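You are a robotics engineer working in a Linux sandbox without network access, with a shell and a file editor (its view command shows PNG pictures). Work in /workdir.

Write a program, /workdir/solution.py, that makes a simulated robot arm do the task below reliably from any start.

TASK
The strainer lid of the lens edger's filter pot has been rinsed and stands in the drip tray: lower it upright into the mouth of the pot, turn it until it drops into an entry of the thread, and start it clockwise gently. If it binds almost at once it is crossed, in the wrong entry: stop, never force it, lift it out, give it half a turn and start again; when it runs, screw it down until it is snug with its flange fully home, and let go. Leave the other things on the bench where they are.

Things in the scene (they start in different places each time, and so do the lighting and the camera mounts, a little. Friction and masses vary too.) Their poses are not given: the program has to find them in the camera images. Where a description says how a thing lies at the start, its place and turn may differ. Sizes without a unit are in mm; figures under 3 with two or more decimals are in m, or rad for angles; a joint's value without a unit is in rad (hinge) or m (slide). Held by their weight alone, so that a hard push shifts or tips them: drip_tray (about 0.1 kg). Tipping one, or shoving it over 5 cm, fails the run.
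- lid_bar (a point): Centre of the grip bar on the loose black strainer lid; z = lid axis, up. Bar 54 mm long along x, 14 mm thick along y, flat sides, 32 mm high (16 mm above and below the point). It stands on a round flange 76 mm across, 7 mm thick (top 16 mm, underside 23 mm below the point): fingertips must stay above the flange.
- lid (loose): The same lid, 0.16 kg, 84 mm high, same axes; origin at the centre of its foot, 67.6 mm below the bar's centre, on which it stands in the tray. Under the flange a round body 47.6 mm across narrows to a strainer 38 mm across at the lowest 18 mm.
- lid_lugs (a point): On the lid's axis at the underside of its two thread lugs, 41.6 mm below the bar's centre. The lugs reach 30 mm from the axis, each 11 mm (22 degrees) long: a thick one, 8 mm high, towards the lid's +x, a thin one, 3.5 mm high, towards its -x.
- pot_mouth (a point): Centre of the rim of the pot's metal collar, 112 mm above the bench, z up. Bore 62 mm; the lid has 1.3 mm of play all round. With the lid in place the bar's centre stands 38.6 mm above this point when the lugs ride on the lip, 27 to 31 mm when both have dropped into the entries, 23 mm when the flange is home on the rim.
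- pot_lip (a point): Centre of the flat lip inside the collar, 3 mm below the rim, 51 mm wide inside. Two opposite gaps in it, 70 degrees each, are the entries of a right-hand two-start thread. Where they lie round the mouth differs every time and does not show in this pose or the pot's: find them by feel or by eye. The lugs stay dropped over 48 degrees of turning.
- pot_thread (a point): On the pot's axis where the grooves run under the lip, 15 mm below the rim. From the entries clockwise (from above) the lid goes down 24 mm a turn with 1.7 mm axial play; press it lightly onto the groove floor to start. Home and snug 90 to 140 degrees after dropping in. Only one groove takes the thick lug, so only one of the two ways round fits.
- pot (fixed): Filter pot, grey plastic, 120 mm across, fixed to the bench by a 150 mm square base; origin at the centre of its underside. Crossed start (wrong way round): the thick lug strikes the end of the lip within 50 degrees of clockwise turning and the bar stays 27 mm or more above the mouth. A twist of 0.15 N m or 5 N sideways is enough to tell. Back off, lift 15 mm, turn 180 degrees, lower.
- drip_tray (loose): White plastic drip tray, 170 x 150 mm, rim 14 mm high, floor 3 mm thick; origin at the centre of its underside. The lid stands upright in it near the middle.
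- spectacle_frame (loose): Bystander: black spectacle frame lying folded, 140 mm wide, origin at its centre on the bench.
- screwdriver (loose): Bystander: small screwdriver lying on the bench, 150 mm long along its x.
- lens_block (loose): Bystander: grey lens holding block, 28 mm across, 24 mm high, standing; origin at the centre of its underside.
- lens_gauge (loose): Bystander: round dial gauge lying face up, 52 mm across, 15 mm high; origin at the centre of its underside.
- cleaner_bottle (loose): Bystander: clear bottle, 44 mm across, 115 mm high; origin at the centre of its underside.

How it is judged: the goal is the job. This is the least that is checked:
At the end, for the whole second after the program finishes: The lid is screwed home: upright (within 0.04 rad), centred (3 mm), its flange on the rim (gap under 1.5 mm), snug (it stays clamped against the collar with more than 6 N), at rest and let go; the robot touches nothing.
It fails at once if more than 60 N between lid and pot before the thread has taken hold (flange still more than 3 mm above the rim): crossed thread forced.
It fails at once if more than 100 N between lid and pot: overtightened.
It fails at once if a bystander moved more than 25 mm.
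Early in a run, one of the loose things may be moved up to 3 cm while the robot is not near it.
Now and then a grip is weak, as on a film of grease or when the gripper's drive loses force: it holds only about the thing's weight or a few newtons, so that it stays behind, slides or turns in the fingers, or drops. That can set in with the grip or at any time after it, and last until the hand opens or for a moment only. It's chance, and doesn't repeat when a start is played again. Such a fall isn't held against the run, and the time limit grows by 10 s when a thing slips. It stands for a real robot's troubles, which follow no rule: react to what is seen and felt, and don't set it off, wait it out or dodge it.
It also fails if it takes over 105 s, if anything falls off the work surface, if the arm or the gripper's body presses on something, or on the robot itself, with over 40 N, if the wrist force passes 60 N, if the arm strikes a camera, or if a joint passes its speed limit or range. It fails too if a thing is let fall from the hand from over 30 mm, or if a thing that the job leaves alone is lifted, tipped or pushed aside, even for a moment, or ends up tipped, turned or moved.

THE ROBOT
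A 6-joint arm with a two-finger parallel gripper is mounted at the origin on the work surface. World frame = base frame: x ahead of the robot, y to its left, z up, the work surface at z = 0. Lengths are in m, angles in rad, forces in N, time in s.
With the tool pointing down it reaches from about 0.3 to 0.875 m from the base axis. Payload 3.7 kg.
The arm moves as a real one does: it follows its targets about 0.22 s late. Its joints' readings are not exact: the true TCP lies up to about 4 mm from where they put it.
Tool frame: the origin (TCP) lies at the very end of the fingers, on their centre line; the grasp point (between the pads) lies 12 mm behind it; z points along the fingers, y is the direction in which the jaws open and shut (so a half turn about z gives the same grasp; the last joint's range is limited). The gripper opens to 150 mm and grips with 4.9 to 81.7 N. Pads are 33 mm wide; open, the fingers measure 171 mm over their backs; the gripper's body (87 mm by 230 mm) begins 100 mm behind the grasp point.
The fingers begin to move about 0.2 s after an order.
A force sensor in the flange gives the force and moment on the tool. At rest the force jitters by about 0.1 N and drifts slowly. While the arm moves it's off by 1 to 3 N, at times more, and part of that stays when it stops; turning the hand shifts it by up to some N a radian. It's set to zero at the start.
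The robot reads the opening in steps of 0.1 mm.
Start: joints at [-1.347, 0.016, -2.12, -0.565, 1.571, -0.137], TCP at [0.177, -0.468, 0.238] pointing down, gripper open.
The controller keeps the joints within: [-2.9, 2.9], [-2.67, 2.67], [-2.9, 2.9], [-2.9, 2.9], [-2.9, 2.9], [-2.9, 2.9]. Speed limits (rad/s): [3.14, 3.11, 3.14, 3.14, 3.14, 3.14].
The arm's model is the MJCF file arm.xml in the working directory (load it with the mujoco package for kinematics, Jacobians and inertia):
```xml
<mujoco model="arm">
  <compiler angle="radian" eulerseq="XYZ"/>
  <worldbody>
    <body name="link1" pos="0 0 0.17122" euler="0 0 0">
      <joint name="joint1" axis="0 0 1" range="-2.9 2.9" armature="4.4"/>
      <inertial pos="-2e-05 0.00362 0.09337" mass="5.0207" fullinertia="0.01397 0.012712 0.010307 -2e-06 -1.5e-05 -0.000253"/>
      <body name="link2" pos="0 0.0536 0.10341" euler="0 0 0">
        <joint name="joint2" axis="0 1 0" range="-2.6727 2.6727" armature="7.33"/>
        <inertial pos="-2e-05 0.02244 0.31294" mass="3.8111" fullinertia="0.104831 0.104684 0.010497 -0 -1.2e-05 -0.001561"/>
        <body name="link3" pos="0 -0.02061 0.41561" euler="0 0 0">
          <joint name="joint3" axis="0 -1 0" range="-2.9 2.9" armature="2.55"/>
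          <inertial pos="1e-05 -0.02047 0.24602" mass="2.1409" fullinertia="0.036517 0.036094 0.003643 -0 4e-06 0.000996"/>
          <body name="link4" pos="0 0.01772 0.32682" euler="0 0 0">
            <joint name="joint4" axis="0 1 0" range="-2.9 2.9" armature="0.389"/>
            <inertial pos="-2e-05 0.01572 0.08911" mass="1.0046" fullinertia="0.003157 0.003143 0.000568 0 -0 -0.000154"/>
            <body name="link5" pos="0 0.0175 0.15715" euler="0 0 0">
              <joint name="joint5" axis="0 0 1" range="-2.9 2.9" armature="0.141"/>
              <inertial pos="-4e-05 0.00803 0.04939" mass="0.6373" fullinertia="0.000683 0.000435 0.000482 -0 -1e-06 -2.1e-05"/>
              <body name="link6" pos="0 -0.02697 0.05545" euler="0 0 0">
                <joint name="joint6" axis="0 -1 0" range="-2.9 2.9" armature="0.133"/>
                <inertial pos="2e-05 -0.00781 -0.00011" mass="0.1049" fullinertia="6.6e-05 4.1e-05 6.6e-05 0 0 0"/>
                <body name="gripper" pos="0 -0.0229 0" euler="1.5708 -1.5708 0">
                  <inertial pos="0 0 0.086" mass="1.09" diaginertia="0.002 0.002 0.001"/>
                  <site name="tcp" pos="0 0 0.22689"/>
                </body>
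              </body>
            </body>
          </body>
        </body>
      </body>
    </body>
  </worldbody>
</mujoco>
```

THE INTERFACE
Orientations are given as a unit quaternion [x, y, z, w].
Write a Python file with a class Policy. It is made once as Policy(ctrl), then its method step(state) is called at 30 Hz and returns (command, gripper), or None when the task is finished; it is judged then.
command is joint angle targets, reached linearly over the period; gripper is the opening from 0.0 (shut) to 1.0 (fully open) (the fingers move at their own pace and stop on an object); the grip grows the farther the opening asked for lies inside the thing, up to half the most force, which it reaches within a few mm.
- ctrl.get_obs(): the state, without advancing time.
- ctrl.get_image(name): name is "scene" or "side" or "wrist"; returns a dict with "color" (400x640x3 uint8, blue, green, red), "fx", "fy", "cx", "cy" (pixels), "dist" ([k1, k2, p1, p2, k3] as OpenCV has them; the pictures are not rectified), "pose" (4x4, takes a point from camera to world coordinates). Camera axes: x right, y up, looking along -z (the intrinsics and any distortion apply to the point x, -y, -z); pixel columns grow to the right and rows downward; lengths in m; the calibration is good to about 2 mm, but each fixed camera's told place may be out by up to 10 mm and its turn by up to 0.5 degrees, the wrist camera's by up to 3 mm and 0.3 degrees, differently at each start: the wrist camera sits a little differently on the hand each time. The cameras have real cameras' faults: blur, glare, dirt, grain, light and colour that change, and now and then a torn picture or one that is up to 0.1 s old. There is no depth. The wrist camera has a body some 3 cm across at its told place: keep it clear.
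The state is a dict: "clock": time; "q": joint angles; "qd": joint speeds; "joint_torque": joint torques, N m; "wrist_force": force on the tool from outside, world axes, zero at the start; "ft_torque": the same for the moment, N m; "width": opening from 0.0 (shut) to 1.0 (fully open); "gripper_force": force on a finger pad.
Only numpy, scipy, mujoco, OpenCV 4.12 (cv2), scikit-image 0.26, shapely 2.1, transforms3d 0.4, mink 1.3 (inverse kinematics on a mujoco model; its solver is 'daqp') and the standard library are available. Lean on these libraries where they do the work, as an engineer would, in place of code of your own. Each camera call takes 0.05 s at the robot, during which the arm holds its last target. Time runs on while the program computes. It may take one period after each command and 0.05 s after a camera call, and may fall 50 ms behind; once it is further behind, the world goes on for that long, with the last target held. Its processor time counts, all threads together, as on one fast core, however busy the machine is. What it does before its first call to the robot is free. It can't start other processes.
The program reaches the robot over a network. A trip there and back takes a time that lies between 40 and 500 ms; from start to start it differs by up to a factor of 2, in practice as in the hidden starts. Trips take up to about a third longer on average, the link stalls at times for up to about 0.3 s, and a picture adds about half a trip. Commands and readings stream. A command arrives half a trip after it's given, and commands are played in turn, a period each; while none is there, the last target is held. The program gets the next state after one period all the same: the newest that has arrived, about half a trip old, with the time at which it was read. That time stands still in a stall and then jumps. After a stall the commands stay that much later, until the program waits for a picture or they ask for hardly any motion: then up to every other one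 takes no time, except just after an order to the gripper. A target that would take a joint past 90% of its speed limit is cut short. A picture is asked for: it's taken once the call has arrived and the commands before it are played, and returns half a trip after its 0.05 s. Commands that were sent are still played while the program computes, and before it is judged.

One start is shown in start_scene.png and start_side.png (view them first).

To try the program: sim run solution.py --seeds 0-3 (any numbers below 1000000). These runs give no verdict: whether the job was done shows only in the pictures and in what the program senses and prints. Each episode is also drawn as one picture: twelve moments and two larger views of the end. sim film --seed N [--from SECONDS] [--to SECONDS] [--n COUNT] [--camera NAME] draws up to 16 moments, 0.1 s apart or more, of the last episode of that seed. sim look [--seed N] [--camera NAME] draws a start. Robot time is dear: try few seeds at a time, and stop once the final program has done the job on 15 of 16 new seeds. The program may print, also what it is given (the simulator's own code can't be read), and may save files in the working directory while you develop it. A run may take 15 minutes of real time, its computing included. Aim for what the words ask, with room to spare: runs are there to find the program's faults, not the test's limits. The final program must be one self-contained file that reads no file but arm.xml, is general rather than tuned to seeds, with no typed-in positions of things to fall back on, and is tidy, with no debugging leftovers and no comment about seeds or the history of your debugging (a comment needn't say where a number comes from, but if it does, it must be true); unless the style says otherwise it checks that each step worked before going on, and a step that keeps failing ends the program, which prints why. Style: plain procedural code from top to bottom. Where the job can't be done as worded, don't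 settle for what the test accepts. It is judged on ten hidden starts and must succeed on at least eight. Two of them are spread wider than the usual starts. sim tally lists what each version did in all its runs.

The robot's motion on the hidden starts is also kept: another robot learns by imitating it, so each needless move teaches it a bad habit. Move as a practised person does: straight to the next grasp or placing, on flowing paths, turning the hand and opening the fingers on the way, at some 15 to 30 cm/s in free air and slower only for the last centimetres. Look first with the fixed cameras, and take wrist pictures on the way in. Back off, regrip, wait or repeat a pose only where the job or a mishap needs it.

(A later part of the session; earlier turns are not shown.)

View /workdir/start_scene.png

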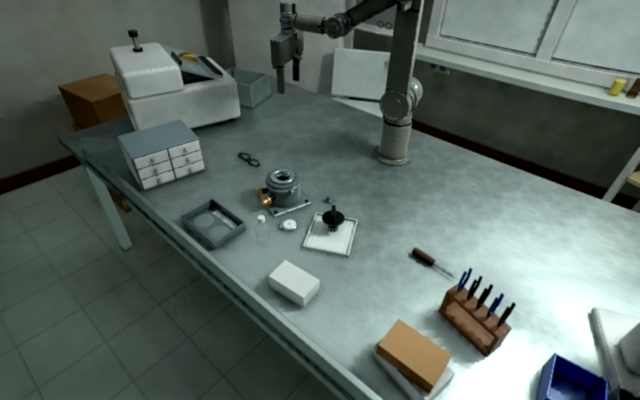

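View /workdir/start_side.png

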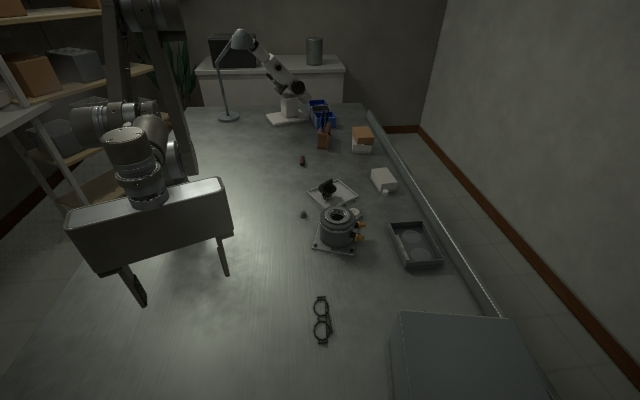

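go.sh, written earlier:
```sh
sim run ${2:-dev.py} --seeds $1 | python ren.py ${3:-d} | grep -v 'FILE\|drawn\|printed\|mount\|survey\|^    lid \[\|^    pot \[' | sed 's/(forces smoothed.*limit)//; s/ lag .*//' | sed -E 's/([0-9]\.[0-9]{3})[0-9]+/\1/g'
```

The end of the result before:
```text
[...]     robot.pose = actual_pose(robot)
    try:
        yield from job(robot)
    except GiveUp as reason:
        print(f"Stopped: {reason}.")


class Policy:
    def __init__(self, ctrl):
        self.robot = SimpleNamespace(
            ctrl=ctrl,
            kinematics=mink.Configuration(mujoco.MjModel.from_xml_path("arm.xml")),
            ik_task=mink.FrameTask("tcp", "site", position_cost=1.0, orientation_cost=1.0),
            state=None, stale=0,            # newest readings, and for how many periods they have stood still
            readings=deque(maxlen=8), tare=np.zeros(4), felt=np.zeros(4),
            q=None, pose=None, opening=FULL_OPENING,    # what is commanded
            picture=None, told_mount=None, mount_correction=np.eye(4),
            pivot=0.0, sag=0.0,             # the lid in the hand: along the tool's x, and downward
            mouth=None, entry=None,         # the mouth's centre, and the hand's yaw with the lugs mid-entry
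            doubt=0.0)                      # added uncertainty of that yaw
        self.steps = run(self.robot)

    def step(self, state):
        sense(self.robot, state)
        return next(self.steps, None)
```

```bash
cd /workdir && python - <<'E'
import ast,re,collections
src=open('solution.py').read()
t=ast.parse(src)
names=[]
for n in t.body:
    if isinstance(n,(ast.FunctionDef,ast.ClassDef)): names.append(n.name)
    elif isinstance(n,ast.Assign): names+= [x.id for x in n.targets]
    elif isinstance(n,(ast.Import,ast.ImportFrom)): names+=[a.asname or a.name for a in n.names]
for n in names:
    if len(re.findall(r'\b'+n+r'\b',src))<2: print('unused',n)
for f in ast.walk(t):
    if isinstance(f,ast.FunctionDef):
        st={x.id for x in ast.walk(f) if isinstance(x,ast.Name) and isinstance(x.ctx,ast.Store)}|{a.arg for a in f.args.args}
        ld={x.id for x in ast.walk(f) if isinstance(x,ast.Name) and isinstance(x.ctx,ast.Load)}
        u=st-ld-{'_'}
        if u: print(f.name,u)
print(max(len(l) for l in src.splitlines()))
print(re.findall(r'DBG|ROBOT|seed|open\(',src))
E
cat go.sh; sim tally | tail -30
```

```bash
cd /workdir && sim run solution.py --seeds 100-103 2>&1 | tail -60
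```

```text
unused Policy
114
[]
sim run ${2:-dev.py} --seeds $1 | python ren.py ${3:-d} | grep -v 'FILE\|drawn\|printed\|mount\|survey\|^    lid \[\|^    pot \[' | sed 's/(forces smoothed.*limit)//; s/ lag .*//' | sed -E 's/([0-9]\.[0-9]{3})[0-9]+/\1/g'
versions 1-3: 26 runs
version 4, probe2.py: 3 runs, on seeds 2-4; peak wrist force 19 N, highest fall 0 mm, largest shift of a thing to be left alone 0 mm
version 5, dev.py: 4 runs, on seeds 0-3; peak wrist force 32 N, highest fall 4 mm, largest shift of a thing to be left alone 0 mm
version 6, devc.py: 4 runs, on seeds 4-7; peak wrist force 29 N, highest fall 5 mm, largest shift of a thing to be left alone 0 mm
version 7, devc.py: 4 runs, on seeds 5-8; peak wrist force 17 N, highest fall 0 mm, largest shift of a thing to be left alone 0 mm
version 8, devd.py: 6 runs, on seeds 10-15; peak wrist force 7 N, highest fall 97 mm, largest shift of a thing to be left alone 78 mm
version 9, devc.py: 4 runs, on seeds 6-9; peak wrist force 18 N, highest fall 0 mm, largest shift of a thing to be left alone 0 mm
version 10, dev.py: 8 runs, on seeds 20-27; peak wrist force 31 N, highest fall 7 mm, largest shift of a thing to be left alone 0 mm
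version 11, dev.py: 4 runs, on seeds 8,20,24,26; peak wrist force 13 N, highest fall 9 mm, largest shift of a thing to be left alone 0 mm
version 12, f2.py: 1 runs, on seeds 22; peak wrist force 9 N, highest fall 31 mm, largest shift of a thing to be left alone 0 mm
version 13, f3.py: 1 runs, on seeds 6; peak wrist force 10 N, highest fall 9 mm, largest shift of a thing to be left alone 0 mm
version 14, f1.py: 1 runs, on seeds 25; peak wrist force 8 N, highest fall 0 mm, largest shift of a thing to be left alone 0 mm
version 15, f4.py: 1 runs, on seeds 26; peak wrist force 27 N, highest fall 0 mm, largest shift of a thing to be left alone 0 mm
The program as it stands hasn't run.
```

```text
seed 100: ran (28.31 s, 0.09 s of it while the program computed)
  peaks (forces smoothed over 0.04 s; joint_speed as a share of its limit): {'wrist_N': 8.19, 'joint_speed': 0.64}
  printed:
    The lid is screwed home.
seed 101: ran (29.12 s, 0.05 s of it while the program computed)
  peaks (forces smoothed over 0.04 s; joint_speed as a share of its limit): {'wrist_N': 9.1, 'joint_speed': 0.68}
  printed:
    The lid is screwed home.
seed 102: ran (45.21 s, 0.07 s of it while the program computed)
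  peaks (forces smoothed over 0.04 s; joint_speed as a share of its limit): {'wrist_N': 14.55, 'joint_speed': 0.69}
  printed:
    The grip is weak: gripping afresh.
    The lid binds, so it is crossed: giving it half a turn.
    The lid is screwed home.
seed 103: ran (28.52 s, 0.1 s of it while the program computed)
  peaks (forces smoothed over 0.04 s; joint_speed as a share of its limit): {'wrist_N': 8.76, 'joint_speed': 0.48}
  printed:
    The lid is screwed home.
seed 100 drawn, picture: /workdir/pics/film_71_100.png
seed 101 drawn, picture: /workdir/pics/film_71_101.png
seed 102 drawn, picture: /workdir/pics/film_71_102.png
seed 103 drawn, picture: /workdir/pics/film_71_103.png
4 run
```

View /workdir/pics/film_71_102.png

```bash
cd /workdir && sim run solution.py --seeds 104-107 2>&1 | tail -60
```

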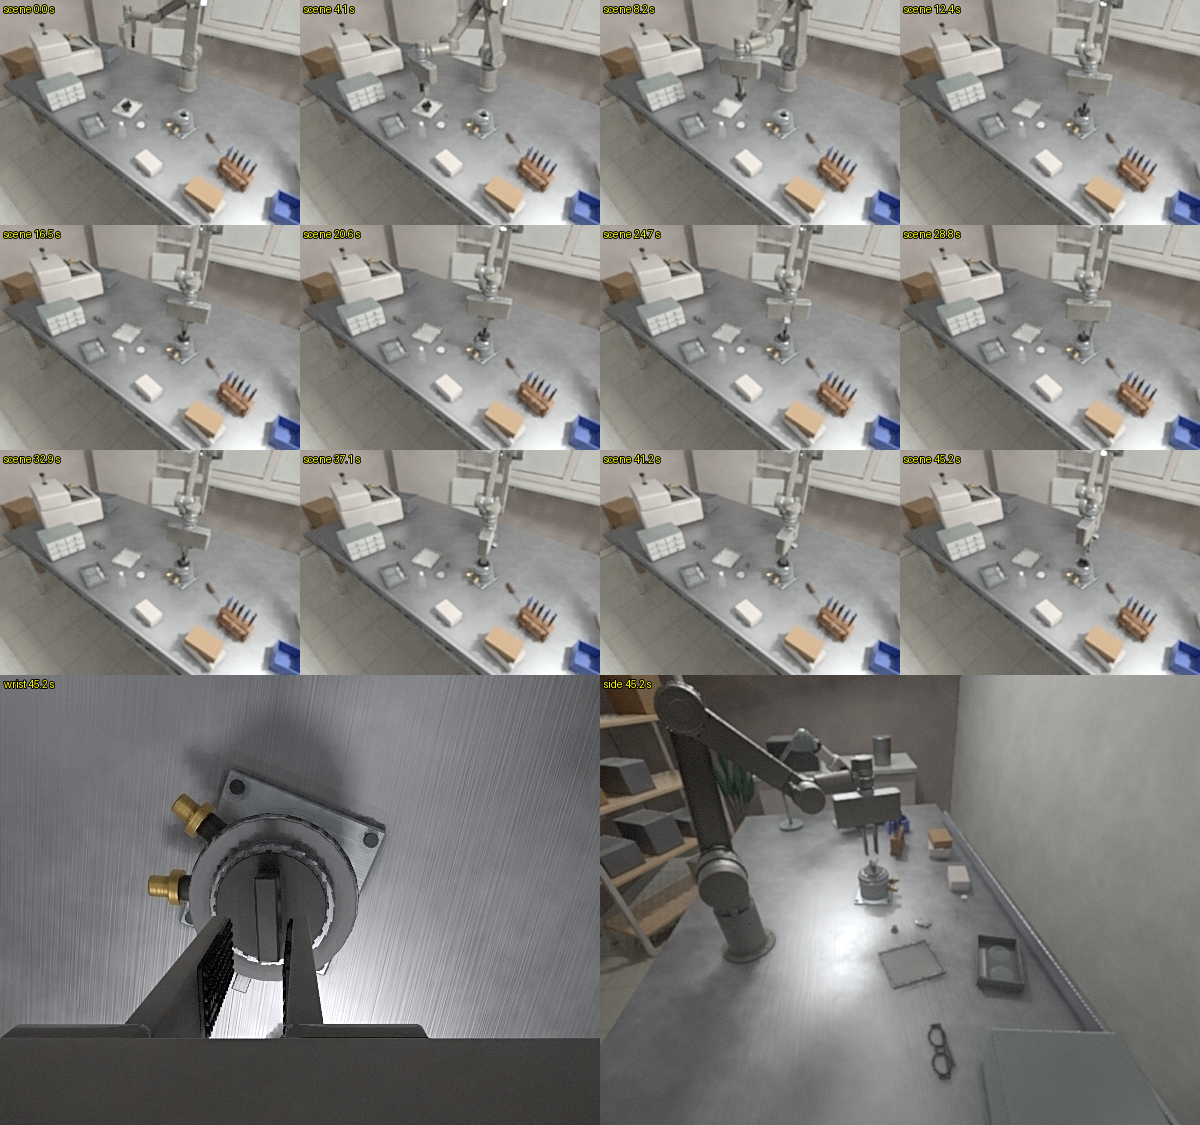

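```text
seed 104: ran (42.75 s, 0.1 s of it while the program computed)
  peaks (forces smoothed over 0.04 s; joint_speed as a share of its limit): {'wrist_N': 6.8, 'joint_speed': 0.61}
  printed:
    The lid binds, so it is crossed: giving it half a turn.
    The lid is screwed home.
seed 105: ran (43.63 s, 0.1 s of it while the program computed)
  peaks (forces smoothed over 0.04 s; joint_speed as a share of its limit): {'wrist_N': 9.5, 'joint_speed': 0.61}
  printed:
    The lid binds, so it is crossed: giving it half a turn.
    The lid is screwed home.
seed 106: ran (43.01 s, 0.11 s of it while the program computed)
  peaks (forces smoothed over 0.04 s; joint_speed as a share of its limit): {'wrist_N': 6.29, 'joint_speed': 0.67}
  printed:
    The lid binds, so it is crossed: giving it half a turn.
    The lid is screwed home.
seed 107: ran (44.73 s, 0.1 s of it while the program computed)
  peaks (forces smoothed over 0.04 s; joint_speed as a share of its limit): {'wrist_N': 7.54, 'joint_speed': 0.61}
  printed:
    The lid binds, so it is crossed: giving it half a turn.
    The lid is screwed home.
seed 104 drawn, picture: /workdir/pics/film_75_104.png
seed 105 drawn, picture: /workdir/pics/film_75_105.png
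seed 106 drawn, picture: /workdir/pics/film_75_106.png
seed 107 drawn, picture: /workdir/pics/film_75_107.png
4 run
```

```bash
cd /workdir && sim run solution.py --seeds 108-111 2>&1 | tail -40; sim run solution.py --seeds 112-115 2>&1 | tail -40
```

```text
seed 108: ran (43.45 s, 0.12 s of it while the program computed)
  peaks (forces smoothed over 0.04 s; joint_speed as a share of its limit): {'wrist_N': 9.0, 'joint_speed': 0.61}
  printed:
    The lid binds, so it is crossed: giving it half a turn.
    The lid is screwed home.
seed 109: ran (28.39 s, 0.13 s of it while the program computed)
  peaks (forces smoothed over 0.04 s; joint_speed as a share of its limit): {'wrist_N': 7.4, 'joint_speed': 0.67}
  printed:
    The lid is screwed home.
seed 110: ran (47.55 s, 0.06 s of it while the program computed)
  peaks (forces smoothed over 0.04 s; joint_speed as a share of its limit): {'wrist_N': 12.13, 'joint_speed': 0.67}
  printed:
    The grip is weak: gripping afresh.
    The lid binds, so it is crossed: giving it half a turn.
    The lid is screwed home.
seed 111: ran (27.65 s, 0.06 s of it while the program computed)
  peaks (forces smoothed over 0.04 s; joint_speed as a share of its limit): {'wrist_N': 9.72, 'joint_speed': 0.66}
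  printed:
    The lid is screwed home.
seed 108 drawn, picture: /workdir/pics/film_79_108.png
seed 109 drawn, picture: /workdir/pics/film_79_109.png
seed 110 drawn, picture: /workdir/pics/film_79_110.png
seed 111 drawn, picture: /workdir/pics/film_79_111.png
4 run
seed 112: ran (27.55 s, 0.07 s of it while the program computed)
  peaks (forces smoothed over 0.04 s; joint_speed as a share of its limit): {'wrist_N': 8.83, 'joint_speed': 0.29}
  printed:
    The lid is screwed home.
seed 113: ran (44.55 s, 0.07 s of it while the program computed)
  peaks (forces smoothed over 0.04 s; joint_speed as a share of its limit): {'wrist_N': 12.97, 'joint_speed': 0.61}
  printed:
    The lid binds, so it is crossed: giving it half a turn.
    The lid is screwed home.
seed 114: ran (31.17 s)
  peaks (forces smoothed over 0.04 s; joint_speed as a share of its limit): {'wrist_N': 7.12, 'joint_speed': 0.66}
  printed:
    The lid has slipped in the fingers: gripping afresh.
    The lid is screwed home.
seed 115: ran (45.63 s, 0.11 s of it while the program computed)
  peaks (forces smoothed over 0.04 s; joint_speed as a share of its limit): {'wrist_N': 7.66, 'joint_speed': 0.66}
  printed:
    The lid binds, so it is crossed: giving it half a turn.
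    The lid is screwed home.
seed 112 drawn, picture: /workdir/pics/film_83_112.png
seed 113 drawn, picture: /workdir/pics/film_83_113.png
seed 114 drawn, picture: /workdir/pics/film_83_114.png
seed 115 drawn, picture: /workdir/pics/film_83_115.png
4 run
```

```bash
cd /workdir && python - <<'E'
import cv2,glob,numpy as np
W=[];S=[]
for s in range(100,116):
    im=cv2.imread(sorted(glob.glob(f'pics/film_*_{s}.png'))[-1])
    w=im[675:,:600][100:380,130:410].copy()
    w=cv2.resize(w,(320,320)); cv2.putText(w,str(s),(5,20),0,0.7,(0,255,255),2); W.append(w)
    d=cv2.resize(im[675:,600:],(400,300)); cv2.putText(d,str(s),(5,40),0,0.7,(0,255,255),2); S.append(d)
cv2.imwrite('ends_w.png',np.vstack([np.hstack(W[i:i+4]) for i in range(0,16,4)]))
cv2.imwrite('ends_s.png',np.vstack([np.hstack(S[i:i+4]) for i in range(0,16,4)]))
E
sim tally | tail -4
```

View /workdir/ends_w.png

View /workdir/ends_s.png

```text
version 13, f3.py: 1 runs, on seeds 6; peak wrist force 10 N, highest fall 9 mm, largest shift of a thing to be left alone 0 mm
version 14, f1.py: 1 runs, on seeds 25; peak wrist force 8 N, highest fall 0 mm, largest shift of a thing to be left alone 0 mm
version 15, f4.py: 1 runs, on seeds 26; peak wrist force 27 N, highest fall 0 mm, largest shift of a thing to be left alone 0 mm
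version 16, solution.py as it stands: 16 runs, on seeds 100-115; peak wrist force 15 N, highest fall 0 mm, largest shift of a thing to be left alone 0 mm
```

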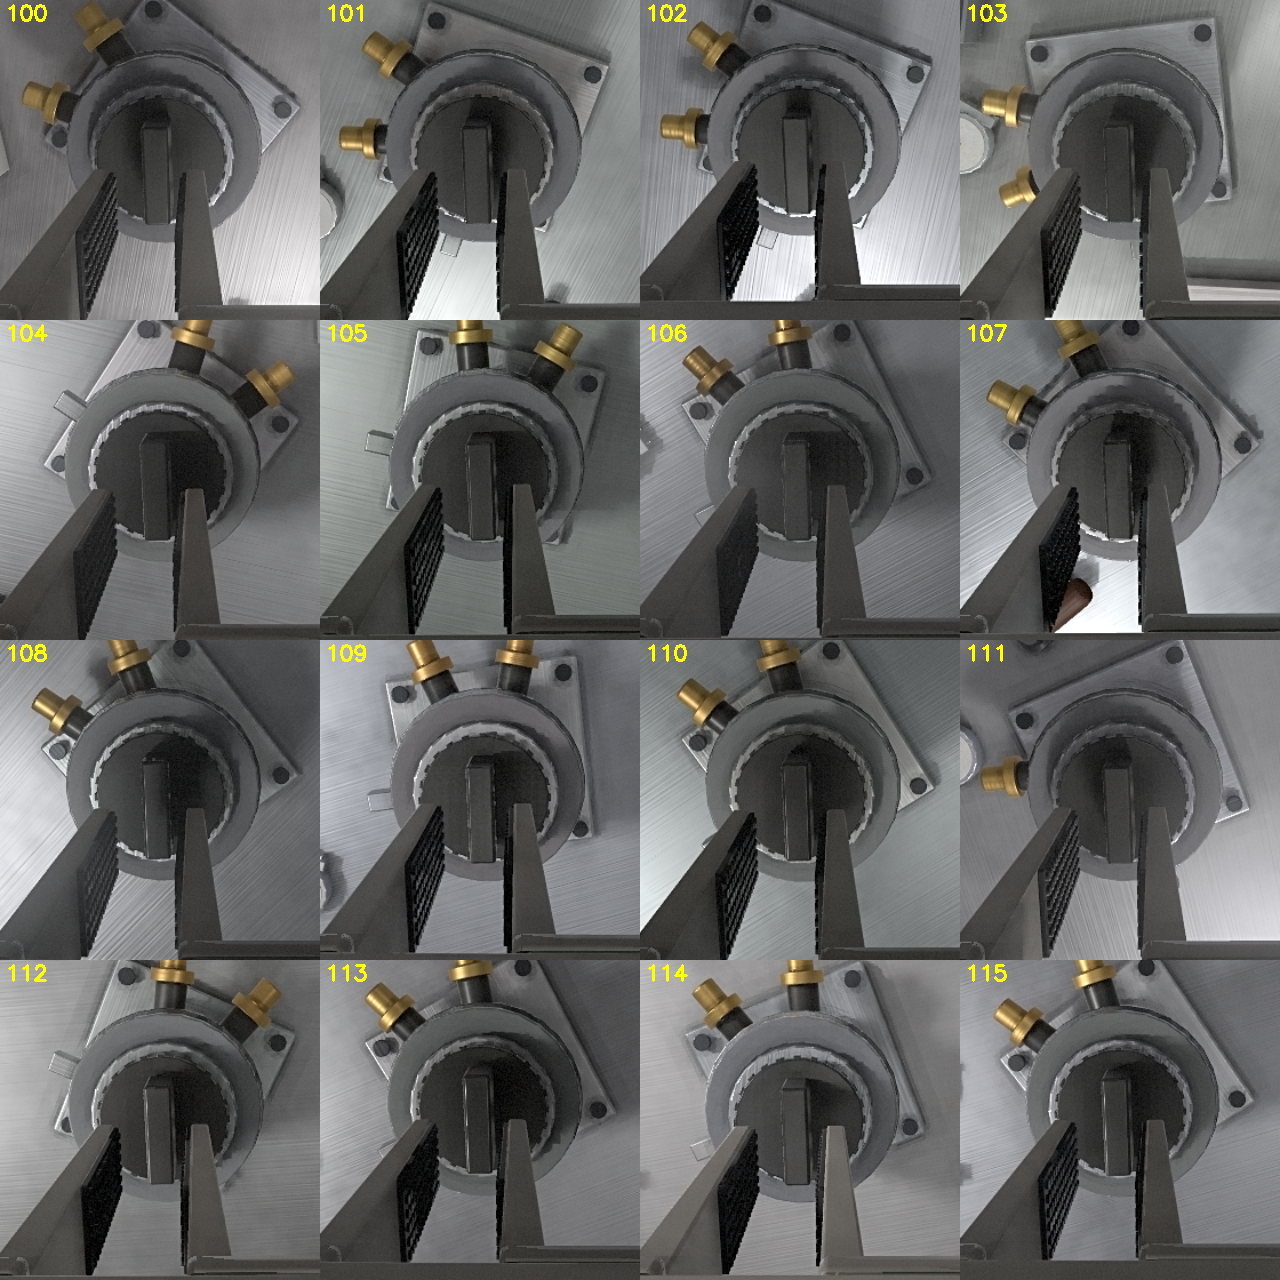

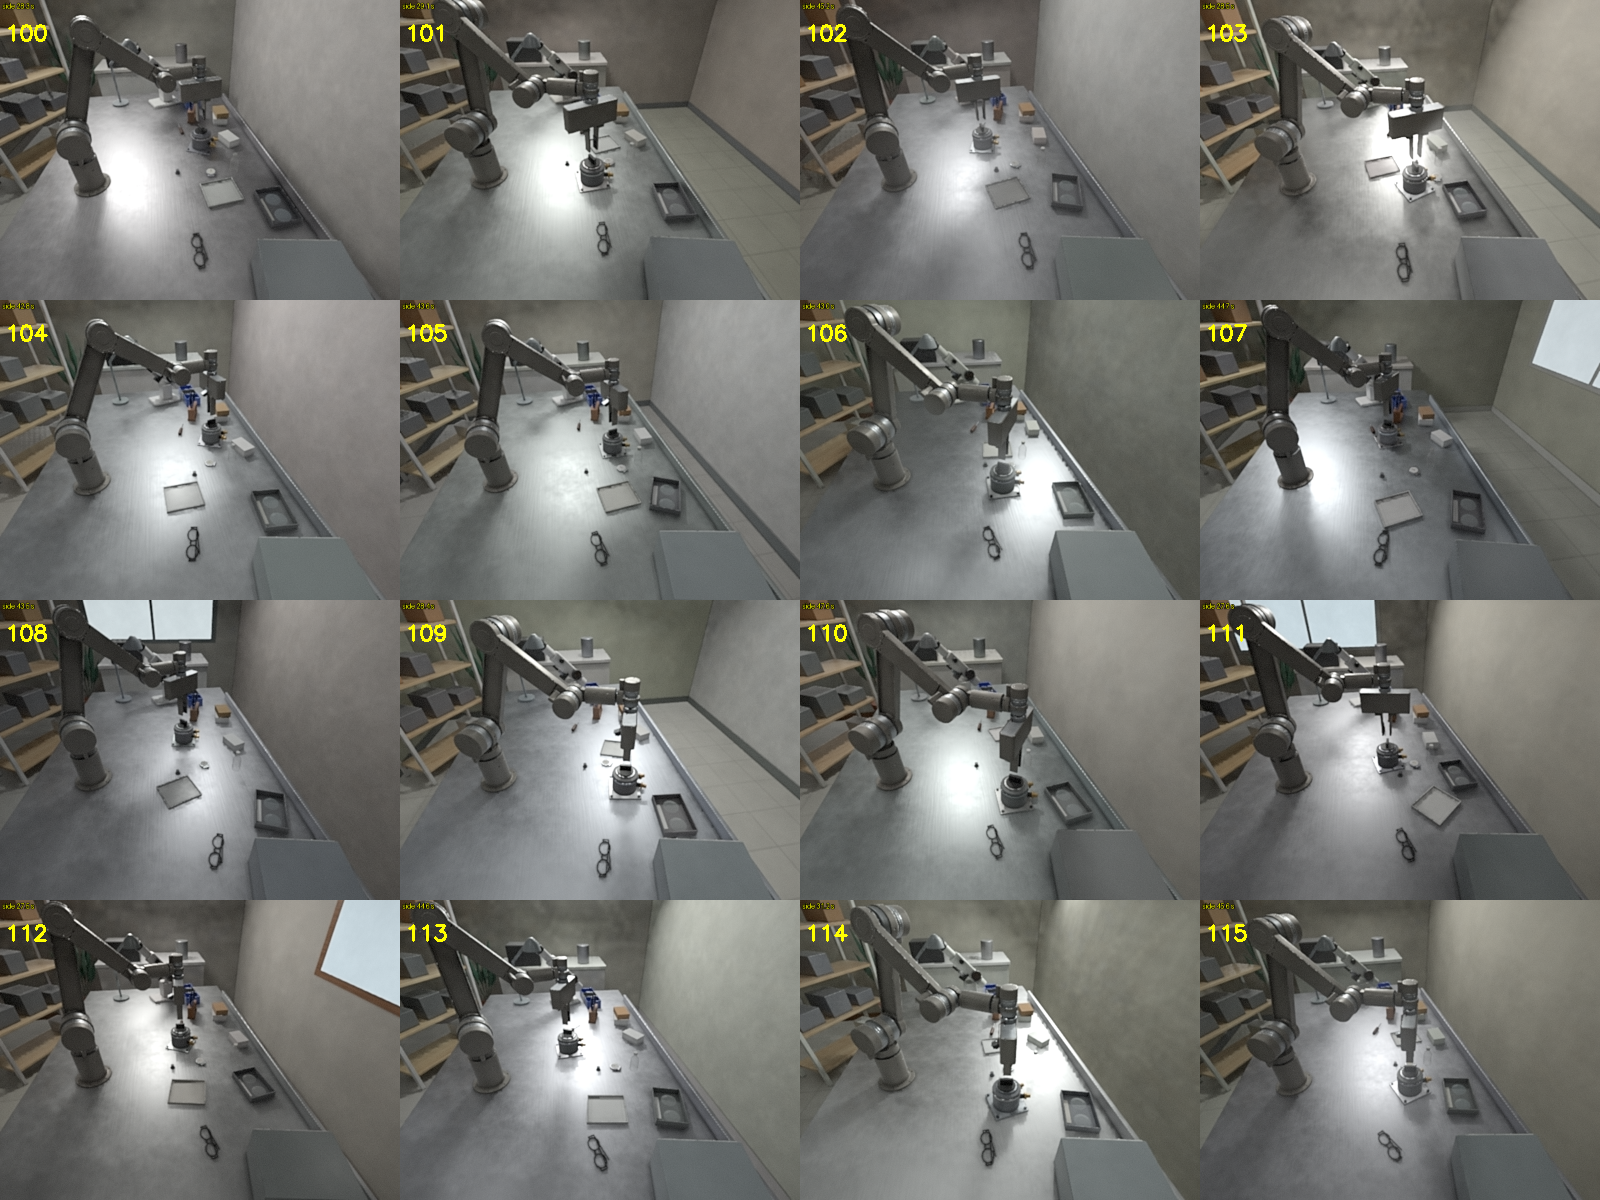

